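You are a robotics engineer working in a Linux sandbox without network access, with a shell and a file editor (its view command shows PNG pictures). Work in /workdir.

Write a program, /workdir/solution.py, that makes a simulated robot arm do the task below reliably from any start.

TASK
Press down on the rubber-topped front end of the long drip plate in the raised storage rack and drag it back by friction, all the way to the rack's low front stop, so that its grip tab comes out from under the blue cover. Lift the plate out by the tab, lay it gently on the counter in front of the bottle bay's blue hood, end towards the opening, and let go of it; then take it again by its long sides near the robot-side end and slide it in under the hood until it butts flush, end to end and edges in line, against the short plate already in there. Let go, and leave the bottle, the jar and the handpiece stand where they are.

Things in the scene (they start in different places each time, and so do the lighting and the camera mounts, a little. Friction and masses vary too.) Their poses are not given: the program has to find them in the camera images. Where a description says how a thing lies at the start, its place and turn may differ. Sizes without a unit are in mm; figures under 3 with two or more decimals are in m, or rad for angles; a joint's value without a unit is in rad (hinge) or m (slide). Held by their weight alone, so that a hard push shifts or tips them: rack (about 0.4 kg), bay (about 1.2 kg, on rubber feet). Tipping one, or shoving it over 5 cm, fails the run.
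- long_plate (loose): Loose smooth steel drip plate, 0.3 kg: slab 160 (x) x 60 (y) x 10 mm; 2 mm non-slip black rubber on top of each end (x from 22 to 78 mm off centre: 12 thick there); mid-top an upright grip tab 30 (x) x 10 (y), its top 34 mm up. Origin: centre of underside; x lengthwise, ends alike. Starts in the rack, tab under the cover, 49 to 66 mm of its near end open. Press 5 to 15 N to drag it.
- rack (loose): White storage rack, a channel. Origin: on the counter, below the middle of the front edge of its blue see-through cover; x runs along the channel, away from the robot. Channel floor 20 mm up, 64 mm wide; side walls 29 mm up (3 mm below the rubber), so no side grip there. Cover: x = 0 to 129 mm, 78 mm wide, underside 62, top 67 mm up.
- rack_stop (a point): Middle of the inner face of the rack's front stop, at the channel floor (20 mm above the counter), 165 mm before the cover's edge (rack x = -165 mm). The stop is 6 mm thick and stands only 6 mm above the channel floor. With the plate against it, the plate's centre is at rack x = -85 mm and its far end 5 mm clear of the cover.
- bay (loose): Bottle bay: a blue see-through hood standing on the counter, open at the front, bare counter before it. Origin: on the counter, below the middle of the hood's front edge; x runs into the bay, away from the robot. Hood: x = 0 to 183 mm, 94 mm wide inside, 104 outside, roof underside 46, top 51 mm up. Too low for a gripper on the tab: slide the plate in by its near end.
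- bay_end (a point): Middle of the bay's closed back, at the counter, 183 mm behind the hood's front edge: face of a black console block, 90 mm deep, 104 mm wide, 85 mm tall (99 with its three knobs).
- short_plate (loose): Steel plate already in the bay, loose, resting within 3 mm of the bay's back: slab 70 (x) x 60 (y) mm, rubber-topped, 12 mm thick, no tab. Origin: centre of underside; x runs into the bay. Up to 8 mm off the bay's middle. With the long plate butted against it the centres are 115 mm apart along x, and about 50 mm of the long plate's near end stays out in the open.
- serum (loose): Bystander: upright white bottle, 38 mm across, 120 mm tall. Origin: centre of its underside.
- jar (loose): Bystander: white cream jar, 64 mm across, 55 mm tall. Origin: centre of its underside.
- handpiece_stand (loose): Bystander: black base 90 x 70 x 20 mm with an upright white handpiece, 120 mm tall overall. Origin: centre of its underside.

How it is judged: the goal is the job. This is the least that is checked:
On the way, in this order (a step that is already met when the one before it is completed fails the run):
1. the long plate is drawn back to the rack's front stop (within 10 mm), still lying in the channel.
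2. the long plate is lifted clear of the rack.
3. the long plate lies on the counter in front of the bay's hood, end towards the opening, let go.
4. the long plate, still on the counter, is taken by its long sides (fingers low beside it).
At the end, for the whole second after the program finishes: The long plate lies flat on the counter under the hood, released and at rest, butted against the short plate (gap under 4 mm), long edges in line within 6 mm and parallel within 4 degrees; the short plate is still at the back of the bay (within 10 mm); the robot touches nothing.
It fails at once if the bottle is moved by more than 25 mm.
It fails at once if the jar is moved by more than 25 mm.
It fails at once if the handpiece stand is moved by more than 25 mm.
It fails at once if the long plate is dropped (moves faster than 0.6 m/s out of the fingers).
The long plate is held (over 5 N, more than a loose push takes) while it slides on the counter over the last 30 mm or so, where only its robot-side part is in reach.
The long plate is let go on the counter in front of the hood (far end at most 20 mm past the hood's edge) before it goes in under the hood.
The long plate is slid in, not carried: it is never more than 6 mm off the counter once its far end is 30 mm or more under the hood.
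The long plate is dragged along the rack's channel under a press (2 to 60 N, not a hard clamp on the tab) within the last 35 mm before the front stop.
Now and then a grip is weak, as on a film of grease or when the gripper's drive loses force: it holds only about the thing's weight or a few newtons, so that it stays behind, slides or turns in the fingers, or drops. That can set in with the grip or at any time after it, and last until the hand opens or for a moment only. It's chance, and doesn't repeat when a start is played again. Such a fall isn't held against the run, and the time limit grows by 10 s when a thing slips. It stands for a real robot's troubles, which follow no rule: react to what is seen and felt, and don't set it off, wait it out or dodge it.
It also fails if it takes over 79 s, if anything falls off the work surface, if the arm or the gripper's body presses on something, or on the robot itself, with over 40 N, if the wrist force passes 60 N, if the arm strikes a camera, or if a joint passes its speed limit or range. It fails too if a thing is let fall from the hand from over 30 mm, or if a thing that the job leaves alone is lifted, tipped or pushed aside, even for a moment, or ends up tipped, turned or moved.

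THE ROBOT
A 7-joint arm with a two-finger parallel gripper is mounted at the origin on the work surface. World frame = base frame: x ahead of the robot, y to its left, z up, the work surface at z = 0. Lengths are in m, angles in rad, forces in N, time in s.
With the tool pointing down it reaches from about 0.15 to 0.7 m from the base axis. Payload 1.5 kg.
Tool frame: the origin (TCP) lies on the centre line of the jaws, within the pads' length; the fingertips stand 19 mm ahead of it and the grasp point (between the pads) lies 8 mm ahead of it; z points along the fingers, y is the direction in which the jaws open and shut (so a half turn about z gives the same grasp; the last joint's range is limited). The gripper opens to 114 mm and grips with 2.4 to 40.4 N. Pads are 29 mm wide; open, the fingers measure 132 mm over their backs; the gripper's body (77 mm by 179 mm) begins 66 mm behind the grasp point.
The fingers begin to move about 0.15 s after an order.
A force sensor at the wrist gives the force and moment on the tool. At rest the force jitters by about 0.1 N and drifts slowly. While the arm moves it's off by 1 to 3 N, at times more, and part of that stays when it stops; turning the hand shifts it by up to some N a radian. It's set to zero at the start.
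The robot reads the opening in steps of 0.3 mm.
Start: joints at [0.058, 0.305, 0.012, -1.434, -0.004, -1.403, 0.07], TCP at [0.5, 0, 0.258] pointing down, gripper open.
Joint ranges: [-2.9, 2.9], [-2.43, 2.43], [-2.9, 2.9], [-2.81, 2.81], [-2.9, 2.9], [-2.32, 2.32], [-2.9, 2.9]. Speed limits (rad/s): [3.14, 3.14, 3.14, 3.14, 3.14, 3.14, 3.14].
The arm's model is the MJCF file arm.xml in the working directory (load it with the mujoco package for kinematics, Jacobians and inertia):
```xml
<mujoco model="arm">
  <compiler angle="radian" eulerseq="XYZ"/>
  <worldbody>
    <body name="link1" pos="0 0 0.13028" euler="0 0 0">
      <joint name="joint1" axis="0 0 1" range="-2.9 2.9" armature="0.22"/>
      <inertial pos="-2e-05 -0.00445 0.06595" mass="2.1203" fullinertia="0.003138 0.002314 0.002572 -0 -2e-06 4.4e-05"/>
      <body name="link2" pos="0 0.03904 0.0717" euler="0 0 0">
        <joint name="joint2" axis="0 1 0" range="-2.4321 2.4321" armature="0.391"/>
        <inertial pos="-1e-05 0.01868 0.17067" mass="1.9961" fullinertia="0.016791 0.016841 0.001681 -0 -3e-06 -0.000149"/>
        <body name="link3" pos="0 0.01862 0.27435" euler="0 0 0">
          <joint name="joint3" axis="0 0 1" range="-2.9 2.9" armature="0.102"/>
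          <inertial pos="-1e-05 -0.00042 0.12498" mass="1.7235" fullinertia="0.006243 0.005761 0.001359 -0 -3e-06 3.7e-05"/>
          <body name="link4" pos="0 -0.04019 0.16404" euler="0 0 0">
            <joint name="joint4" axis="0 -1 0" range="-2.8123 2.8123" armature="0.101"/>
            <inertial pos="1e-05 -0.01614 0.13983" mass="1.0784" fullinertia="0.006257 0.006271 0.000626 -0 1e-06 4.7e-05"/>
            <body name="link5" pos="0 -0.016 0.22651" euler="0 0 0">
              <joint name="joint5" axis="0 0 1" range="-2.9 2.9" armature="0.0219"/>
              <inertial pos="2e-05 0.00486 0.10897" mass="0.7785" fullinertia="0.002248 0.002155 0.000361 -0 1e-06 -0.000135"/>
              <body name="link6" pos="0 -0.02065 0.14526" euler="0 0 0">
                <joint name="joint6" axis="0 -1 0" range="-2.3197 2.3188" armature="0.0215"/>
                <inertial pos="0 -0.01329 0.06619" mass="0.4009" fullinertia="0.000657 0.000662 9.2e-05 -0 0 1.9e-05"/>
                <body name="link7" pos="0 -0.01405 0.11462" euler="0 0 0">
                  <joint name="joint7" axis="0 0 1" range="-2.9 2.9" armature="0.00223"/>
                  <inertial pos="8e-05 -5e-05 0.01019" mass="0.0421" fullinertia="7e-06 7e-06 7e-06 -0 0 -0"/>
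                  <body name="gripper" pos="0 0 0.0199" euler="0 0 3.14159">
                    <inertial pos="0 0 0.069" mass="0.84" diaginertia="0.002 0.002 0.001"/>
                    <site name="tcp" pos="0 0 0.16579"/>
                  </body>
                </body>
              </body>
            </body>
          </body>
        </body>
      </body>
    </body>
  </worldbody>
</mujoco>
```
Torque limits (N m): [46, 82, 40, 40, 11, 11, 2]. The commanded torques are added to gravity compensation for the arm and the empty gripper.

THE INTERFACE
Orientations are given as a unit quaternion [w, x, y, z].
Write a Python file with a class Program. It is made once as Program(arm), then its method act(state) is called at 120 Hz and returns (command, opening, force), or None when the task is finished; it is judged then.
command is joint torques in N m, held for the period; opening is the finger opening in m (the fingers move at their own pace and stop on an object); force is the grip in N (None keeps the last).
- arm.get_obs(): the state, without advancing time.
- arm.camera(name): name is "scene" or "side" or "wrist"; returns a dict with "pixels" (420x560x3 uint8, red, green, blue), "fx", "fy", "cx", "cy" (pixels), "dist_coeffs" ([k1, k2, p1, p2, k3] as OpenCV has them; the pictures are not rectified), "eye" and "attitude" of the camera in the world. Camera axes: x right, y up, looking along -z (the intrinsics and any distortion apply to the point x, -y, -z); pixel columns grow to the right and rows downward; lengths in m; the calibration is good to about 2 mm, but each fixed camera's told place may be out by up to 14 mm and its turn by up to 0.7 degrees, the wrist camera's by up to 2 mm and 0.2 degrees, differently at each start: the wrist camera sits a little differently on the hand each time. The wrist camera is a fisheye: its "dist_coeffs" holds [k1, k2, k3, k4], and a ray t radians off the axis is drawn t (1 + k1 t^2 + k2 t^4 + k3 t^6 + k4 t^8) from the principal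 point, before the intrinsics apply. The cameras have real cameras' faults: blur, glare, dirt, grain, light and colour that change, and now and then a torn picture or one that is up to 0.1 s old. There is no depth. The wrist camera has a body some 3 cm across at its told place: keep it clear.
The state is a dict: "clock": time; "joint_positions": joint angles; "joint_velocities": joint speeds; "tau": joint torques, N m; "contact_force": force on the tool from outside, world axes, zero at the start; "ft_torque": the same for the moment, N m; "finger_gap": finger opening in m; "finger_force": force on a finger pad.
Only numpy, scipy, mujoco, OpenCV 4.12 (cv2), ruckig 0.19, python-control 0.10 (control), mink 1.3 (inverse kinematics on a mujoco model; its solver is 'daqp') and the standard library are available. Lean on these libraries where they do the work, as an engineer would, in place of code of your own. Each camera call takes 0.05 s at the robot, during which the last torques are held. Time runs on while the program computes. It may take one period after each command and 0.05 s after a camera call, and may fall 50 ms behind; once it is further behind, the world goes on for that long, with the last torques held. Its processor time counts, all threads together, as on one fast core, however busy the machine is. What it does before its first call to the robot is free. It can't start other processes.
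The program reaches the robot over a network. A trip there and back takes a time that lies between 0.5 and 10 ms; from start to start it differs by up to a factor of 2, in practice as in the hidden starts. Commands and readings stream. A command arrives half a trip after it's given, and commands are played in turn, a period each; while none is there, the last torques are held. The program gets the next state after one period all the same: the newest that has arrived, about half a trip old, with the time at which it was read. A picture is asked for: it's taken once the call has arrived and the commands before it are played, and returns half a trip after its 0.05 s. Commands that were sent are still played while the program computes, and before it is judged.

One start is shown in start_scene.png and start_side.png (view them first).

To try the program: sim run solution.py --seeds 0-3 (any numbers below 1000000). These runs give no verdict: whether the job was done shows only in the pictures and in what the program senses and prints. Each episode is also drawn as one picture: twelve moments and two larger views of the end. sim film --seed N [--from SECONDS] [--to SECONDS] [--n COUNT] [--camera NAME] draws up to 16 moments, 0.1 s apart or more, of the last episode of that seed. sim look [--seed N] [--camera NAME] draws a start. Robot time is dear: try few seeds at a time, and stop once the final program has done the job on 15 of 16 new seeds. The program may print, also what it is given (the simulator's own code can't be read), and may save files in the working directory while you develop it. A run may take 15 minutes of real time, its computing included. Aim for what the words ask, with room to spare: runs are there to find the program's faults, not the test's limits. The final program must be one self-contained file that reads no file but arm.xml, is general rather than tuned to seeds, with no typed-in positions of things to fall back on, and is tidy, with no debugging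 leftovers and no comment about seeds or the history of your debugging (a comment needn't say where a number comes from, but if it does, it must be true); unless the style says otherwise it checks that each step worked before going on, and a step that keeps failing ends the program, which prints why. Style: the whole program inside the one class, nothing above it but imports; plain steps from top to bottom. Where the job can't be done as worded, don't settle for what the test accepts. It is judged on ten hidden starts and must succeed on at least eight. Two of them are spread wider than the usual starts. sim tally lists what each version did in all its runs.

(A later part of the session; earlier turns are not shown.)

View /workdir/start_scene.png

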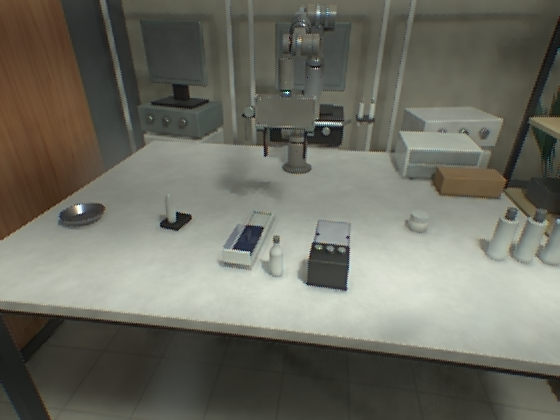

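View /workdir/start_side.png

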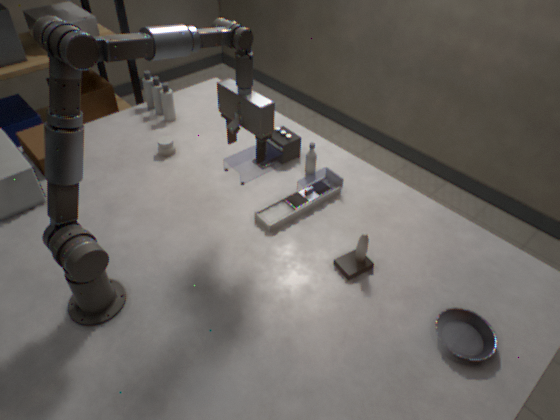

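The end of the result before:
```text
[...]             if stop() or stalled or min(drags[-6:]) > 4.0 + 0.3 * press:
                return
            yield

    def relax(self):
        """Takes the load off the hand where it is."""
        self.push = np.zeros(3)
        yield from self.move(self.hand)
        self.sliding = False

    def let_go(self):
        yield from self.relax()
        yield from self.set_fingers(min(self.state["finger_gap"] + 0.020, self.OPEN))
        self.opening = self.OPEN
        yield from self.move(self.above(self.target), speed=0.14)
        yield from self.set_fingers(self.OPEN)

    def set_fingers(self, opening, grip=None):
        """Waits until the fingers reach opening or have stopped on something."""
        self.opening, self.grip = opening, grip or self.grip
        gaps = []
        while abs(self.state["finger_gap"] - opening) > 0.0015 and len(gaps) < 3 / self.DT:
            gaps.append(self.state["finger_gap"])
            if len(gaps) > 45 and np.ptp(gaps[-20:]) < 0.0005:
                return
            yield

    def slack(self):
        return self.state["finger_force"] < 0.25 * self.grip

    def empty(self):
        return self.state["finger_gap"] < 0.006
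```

```bash
cd /workdir; sim run solution.py --seeds 1000-1007
```

```text
seed 1000: ran (40.06 s, 0.76 s of it while the program computed)
  peaks (forces smoothed over 0.04 s; joint_speed as a share of its limit): {'wrist_N': 8.96, 'joint_speed': 0.3}
  printed:
    The plate is 113.9 mm from the rack's stop.
    The plate is -0.0 mm from the rack's stop.
    The plates are -2.2 mm apart, 0.8 mm and 0.2 degrees out of line; grip held: True.
seed 1001: ran (39.49 s, 0.77 s of it while the program computed)
  peaks (forces smoothed over 0.04 s; joint_speed as a share of its limit): {'wrist_N': 8.81, 'joint_speed': 0.19}
  printed:
    The plate is 101.9 mm from the rack's stop.
    The plate is 0.2 mm from the rack's stop.
    The plates are 0.1 mm apart, 0.8 mm and 0.0 degrees out of line; grip held: True.
seed 1002: ran (40.44 s, 0.75 s of it while the program computed)
  peaks (forces smoothed over 0.04 s; joint_speed as a share of its limit): {'wrist_N': 8.93, 'joint_speed': 0.29}
  printed:
    The plate is 105.7 mm from the rack's stop.
    The plate is -0.7 mm from the rack's stop.
    The plates are 0.6 mm apart, 0.2 mm and -0.2 degrees out of line; grip held: True.
seed 1003: ran (39.68 s, 0.77 s of it while the program computed)
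  peaks (forces smoothed over 0.04 s; joint_speed as a share of its limit): {'wrist_N': 8.82, 'joint_speed': 0.2}
  printed:
    The plate is 111.1 mm from the rack's stop.
    The plate is 0.2 mm from the rack's stop.
    The plates are -0.0 mm apart, 0.2 mm and 0.1 degrees out of line; grip held: True.
seed 1004: ran (40.63 s, 0.75 s of it while the program computed)
  peaks (forces smoothed over 0.04 s; joint_speed as a share of its limit): {'wrist_N': 8.96, 'joint_speed': 0.25}
  printed:
    The plate is 113.0 mm from the rack's stop.
    The plate is -0.5 mm from the rack's stop.
    The plates are 0.5 mm apart, 0.5 mm and -0.0 degrees out of line; grip held: True.
seed 1005: ran (39.56 s, 0.77 s of it while the program computed)
  peaks (forces smoothed over 0.04 s; joint_speed as a share of its limit): {'wrist_N': 9.05, 'joint_speed': 0.2}
  printed:
    The plate is 104.8 mm from the rack's stop.
    The plate is -0.2 mm from the rack's stop.
    The plates are -1.2 mm apart, 0.4 mm and -0.4 degrees out of line; grip held: True.
seed 1006: ran (39.87 s, 0.75 s of it while the program computed)
  peaks (forces smoothed over 0.04 s; joint_speed as a share of its limit): {'wrist_N': 8.95, 'joint_speed': 0.19}
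  printed:
    The plate is 107.7 mm from the rack's stop.
    The plate is 1.4 mm from the rack's stop.
    The plates are -0.9 mm apart, 0.7 mm and -0.1 degrees out of line; grip held: True.
seed 1007: ran (39.23 s, 0.78 s of it while the program computed)
  peaks (forces smoothed over 0.04 s; joint_speed as a share of its limit): {'wrist_N': 8.71, 'joint_speed': 0.19}
  printed:
    The plate is 99.9 mm from the rack's stop.
    The plate is 0.5 mm from the rack's stop.
    The plates are -0.3 mm apart, 0.5 mm and 0.3 degrees out of line; grip held: True.
seed 1000 drawn, picture: /workdir/pics/film_28_1000.png
seed 1001 drawn, picture: /workdir/pics/film_28_1001.png
seed 1002 drawn, picture: /workdir/pics/film_28_1002.png
seed 1003 drawn, picture: /workdir/pics/film_28_1003.png
seed 1004 drawn, picture: /workdir/pics/film_28_1004.png
seed 1005 drawn, picture: /workdir/pics/film_28_1005.png
seed 1006 drawn, picture: /workdir/pics/film_28_1006.png
seed 1007 drawn, picture: /workdir/pics/film_28_1007.png
8 run
```

```bash
cd /workdir; sim run solution.py --seeds 1008-1015 | grep -v drawn; python - <<'EOF'
import cv2,glob,numpy as np
w=[cv2.imread(glob.glob(f'pics/film_*_{s}.png')[0]) for s in range(1000,1016)]
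w=[np.vstack([i[720:950,40:560],i[760:1040,680:1200]]) for i in w]
cv2.imwrite('pics/w.png',np.vstack([np.hstack(w[i:i+4]) for i in range(0,16,4)]))
EOF
```

View /workdir/pics/w.png

```text
seed 1008: ran (40.48 s, 0.78 s of it while the program computed)
  peaks (forces smoothed over 0.04 s; joint_speed as a share of its limit): {'wrist_N': 8.82, 'joint_speed': 0.44}
  printed:
    The plate is 105.4 mm from the rack's stop.
    The plate is -0.7 mm from the rack's stop.
    The plates are 0.3 mm apart, 0.7 mm and -0.2 degrees out of line; grip held: True.
seed 1009: ran (40.33 s, 0.76 s of it while the program computed)
  peaks (forces smoothed over 0.04 s; joint_speed as a share of its limit): {'wrist_N': 8.81, 'joint_speed': 0.27}
  printed:
    The plate is 101.5 mm from the rack's stop.
    The plate is 0.0 mm from the rack's stop.
    The plates are -0.2 mm apart, 0.3 mm and 0.1 degrees out of line; grip held: True.
seed 1010: ran (40.68 s, 0.77 s of it while the program computed)
  peaks (forces smoothed over 0.04 s; joint_speed as a share of its limit): {'wrist_N': 8.91, 'joint_speed': 0.3}
  printed:
    The plate is 110.4 mm from the rack's stop.
    The plate is 0.9 mm from the rack's stop.
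    The plates are -0.6 mm apart, -0.6 mm and -0.2 degrees out of line; grip held: True.
seed 1011: ran (40.53 s, 0.74 s of it while the program computed)
  peaks (forces smoothed over 0.04 s; joint_speed as a share of its limit): {'wrist_N': 8.82, 'joint_speed': 0.22}
  printed:
    The plate is 108.2 mm from the rack's stop.
    The plate is 0.3 mm from the rack's stop.
    The plates are -0.1 mm apart, 0.2 mm and -0.2 degrees out of line; grip held: True.
seed 1012: ran (40.72 s, 0.75 s of it while the program computed)
  peaks (forces smoothed over 0.04 s; joint_speed as a share of its limit): {'wrist_N': 8.95, 'joint_speed': 0.2}
  printed:
    The plate is 110.7 mm from the rack's stop.
    The plate is -0.2 mm from the rack's stop.
    The plates are 0.3 mm apart, 0.6 mm and -0.2 degrees out of line; grip held: True.
seed 1013: ran (43.95 s, 0.63 s of it while the program computed)
  peaks (forces smoothed over 0.04 s; joint_speed as a share of its limit): {'wrist_N': 9.88, 'joint_speed': 0.23}
  printed:
    The plate is 108.2 mm from the rack's stop.
    The plate is 3.0 mm from the rack's stop.
    The plate is 3.2 mm from the rack's stop.
    The plate is 2.7 mm from the rack's stop.
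    The plate is 3.1 mm from the rack's stop.
    Giving up: the plate does not come back to the rack's stop.
seed 1014: ran (41.69 s, 0.77 s of it while the program computed)
  peaks (forces smoothed over 0.04 s; joint_speed as a share of its limit): {'wrist_N': 8.91, 'joint_speed': 0.36}
  printed:
    The plate is 108.6 mm from the rack's stop.
    The plate is -0.0 mm from the rack's stop.
    The plates are -2.4 mm apart, -0.0 mm and -0.1 degrees out of line; grip held: True.
seed 1015: ran (39.76 s, 0.77 s of it while the program computed)
  peaks (forces smoothed over 0.04 s; joint_speed as a share of its limit): {'wrist_N': 8.76, 'joint_speed': 0.2}
  printed:
    The plate is 104.4 mm from the rack's stop.
    The plate is -0.1 mm from the rack's stop.
    The plates are -0.3 mm apart, -0.0 mm and -0.0 degrees out of line; grip held: True.
8 run
```

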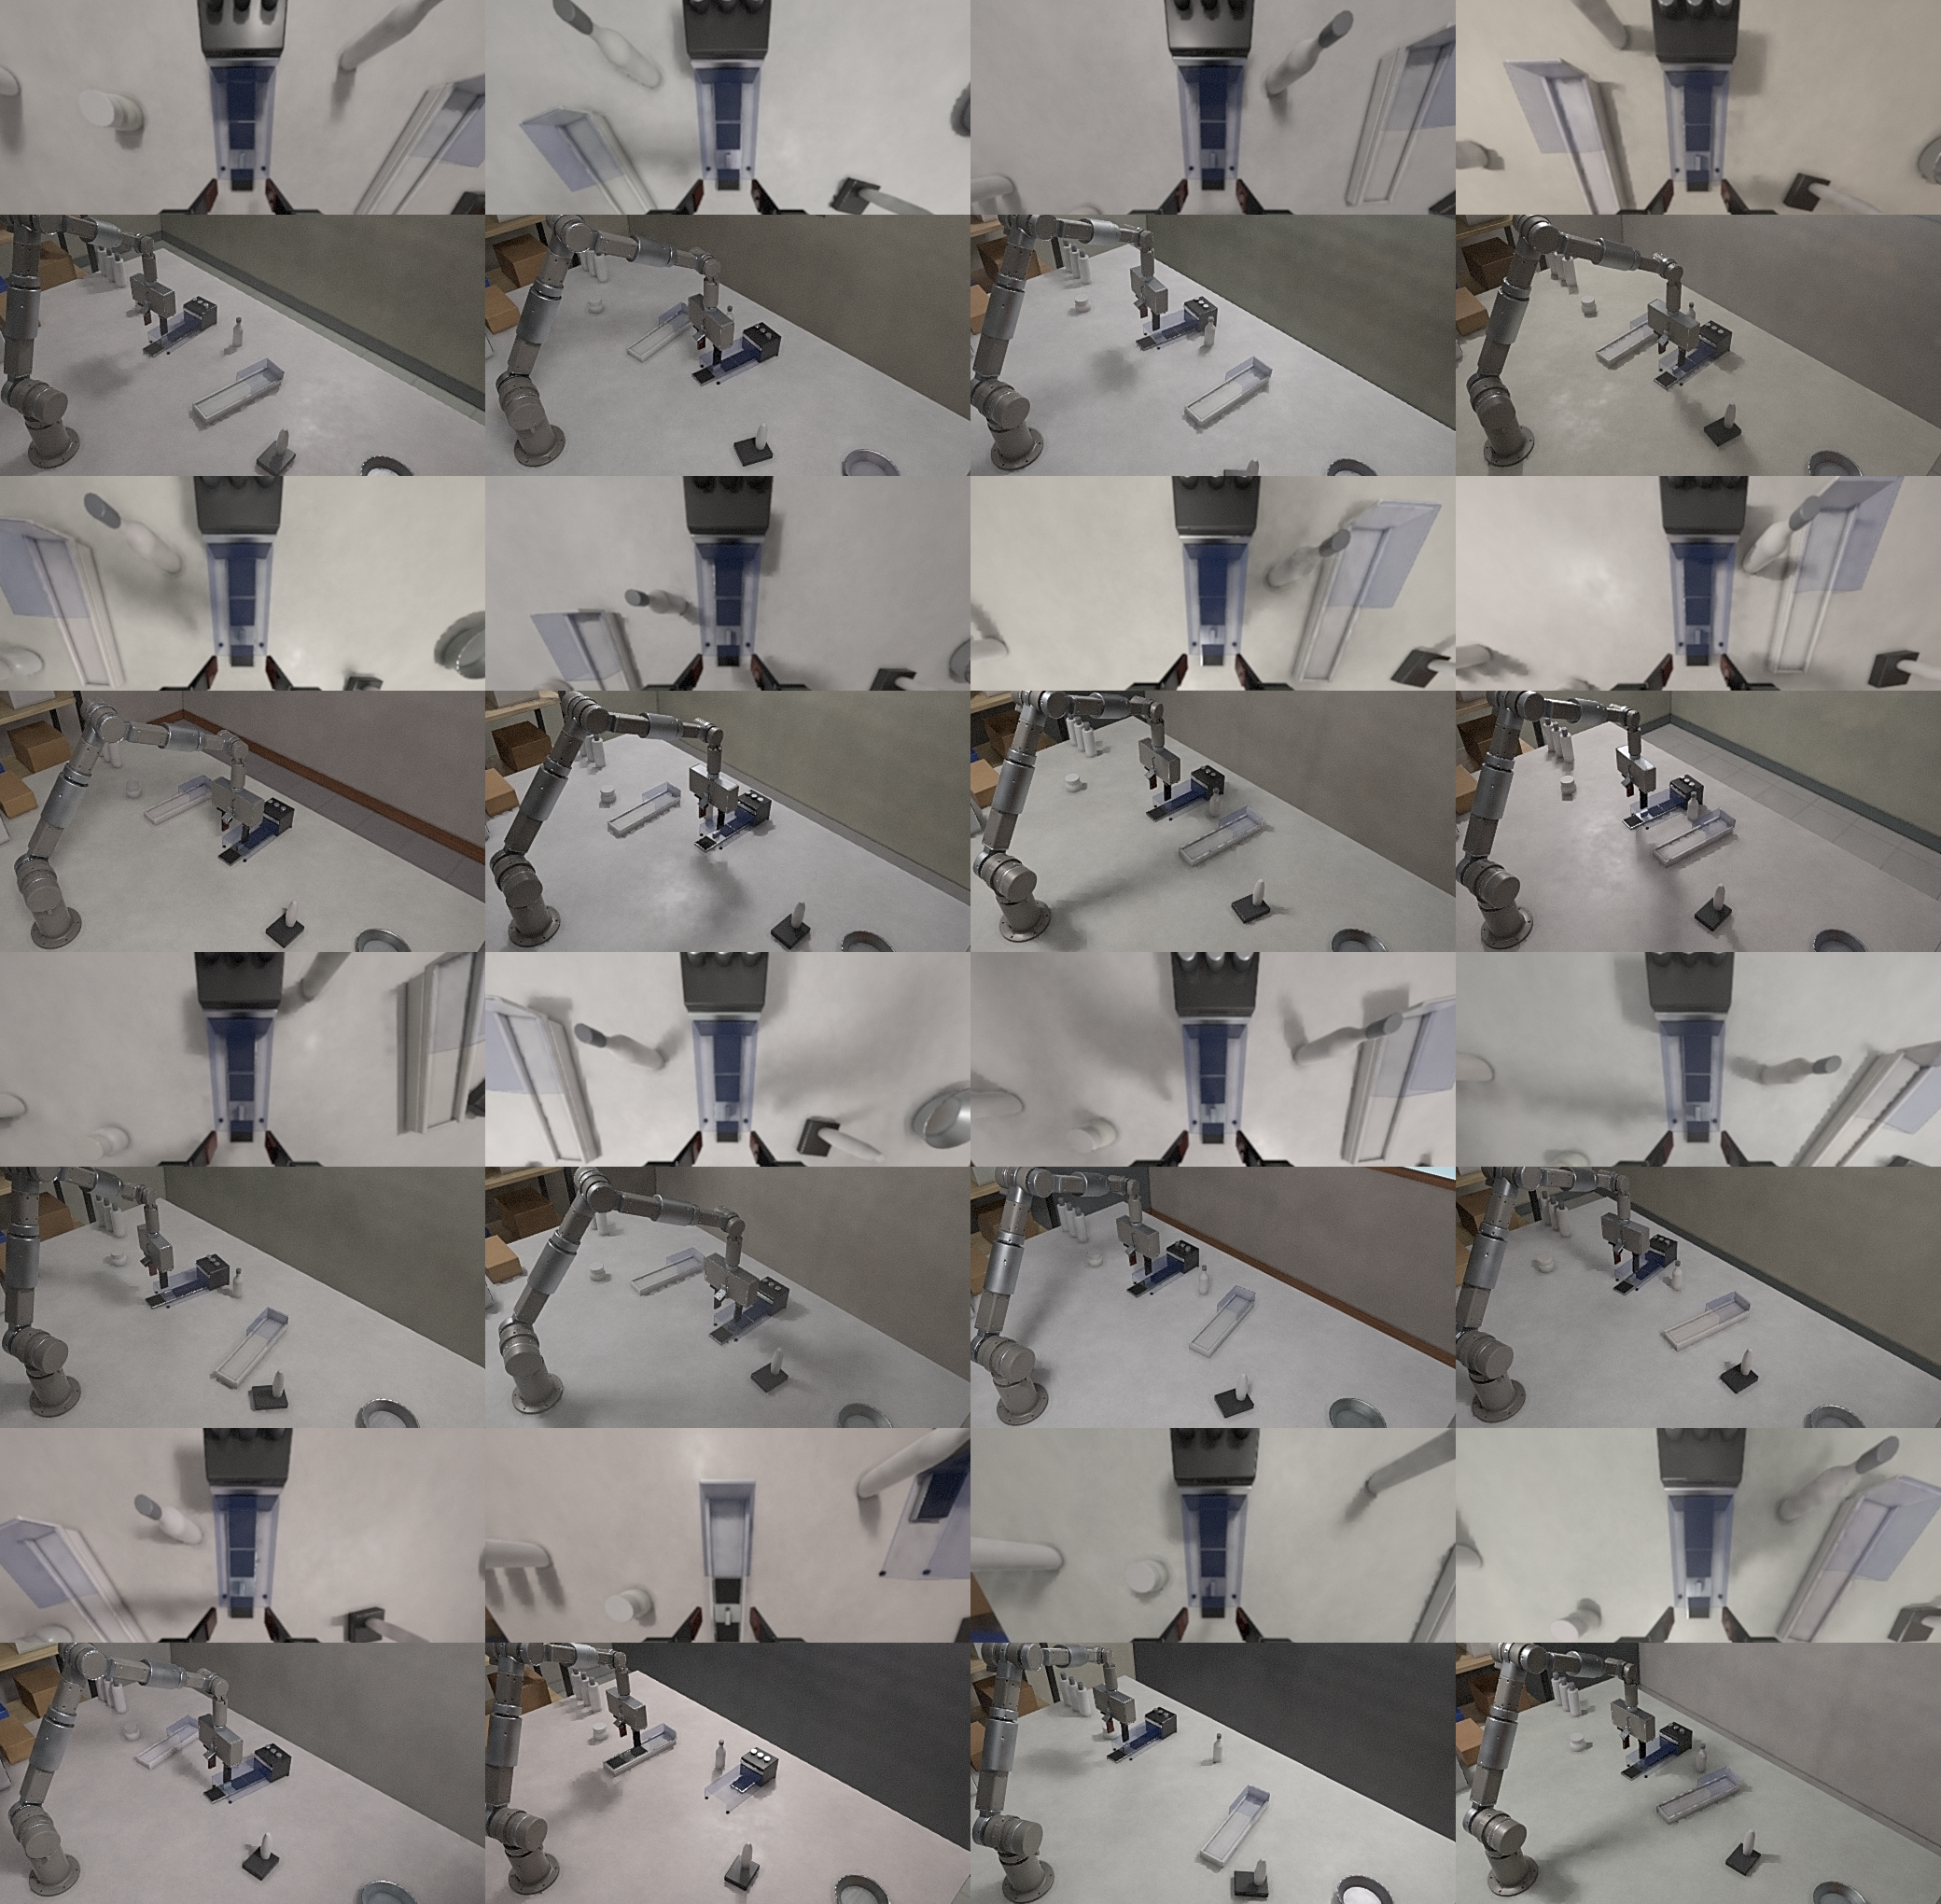

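```bash
cd /workdir; f=$(sim film --seed 1013 --from 15.5 --to 43.9 --n 4 --camera wrist | awk '{print $2}'); python -c "
import cv2;i=cv2.imread('$f');print(i.shape);cv2.imwrite('pics/w.png',cv2.resize(i,None,fx=1.7,fy=1.7,interpolation=cv2.INTER_CUBIC))"; sim tally; grep -n -i "seed\|pickle\|open(" solution.py; sed -n '400,$p' solution.py | wc -l
```

View /workdir/pics/w.png

```text
(900, 1200, 3)
version 1, dev/probe.py: 2 runs, on seeds 0-1; peak wrist force 34 N, highest fall 0 mm, largest shift of a thing to be left alone 0 mm
version 2, dev/probe.py: 1 runs, on seeds 1; peak wrist force 2 N, highest fall 0 mm, largest shift of a thing to be left alone 0 mm
version 3, dev/probe2.py: 1 runs, on seeds 10; peak wrist force 13 N, highest fall 0 mm, largest shift of a thing to be left alone 0 mm
version 4, dev/logged.py: 1 runs, on seeds 10; peak wrist force 12 N, highest fall 0 mm, largest shift of a thing to be left alone 0 mm
version 5, dev/logged.py: 5 runs, on seeds 11-15; peak wrist force 20 N, highest fall 0 mm, largest shift of a thing to be left alone 0 mm
version 6, dev/logged.py: 6 runs, on seeds 14-19; peak wrist force 9 N, highest fall 0 mm, largest shift of a thing to be left alone 0 mm
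version 7, dev/logged.py: 4 runs, on seeds 20-23; peak wrist force 9 N, highest fall 2 mm, largest shift of a thing to be left alone 0 mm
version 8, solution.py as it stands: 16 runs, on seeds 1000-1015; peak wrist force 10 N, highest fall 0 mm, largest shift of a thing to be left alone 0 mm
204
```

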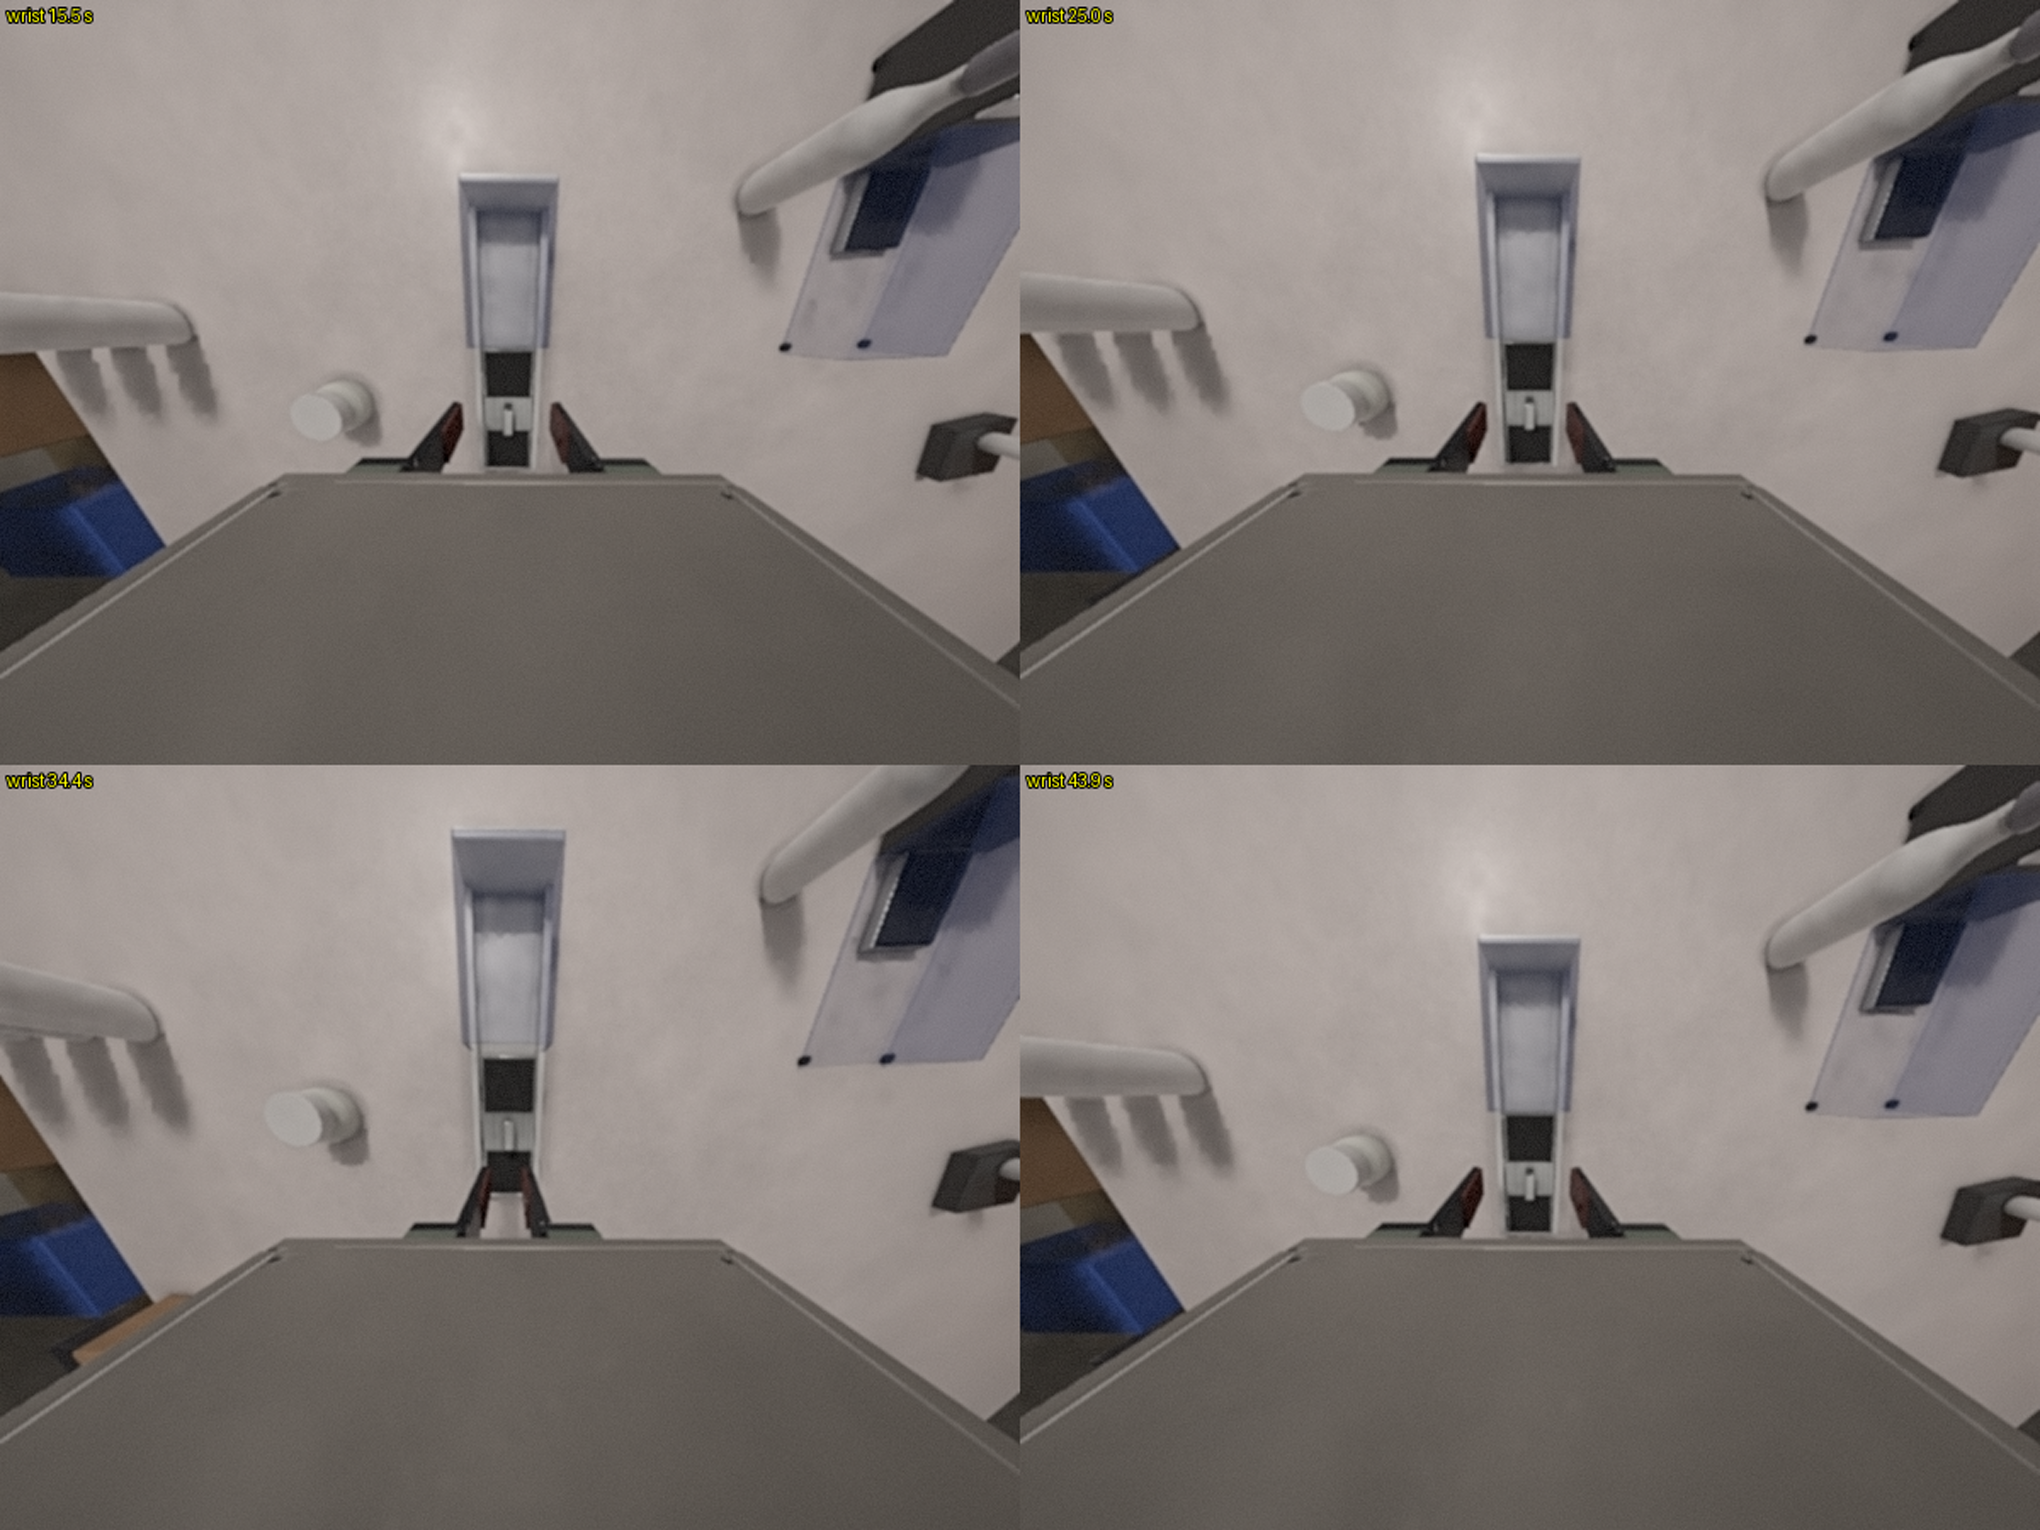

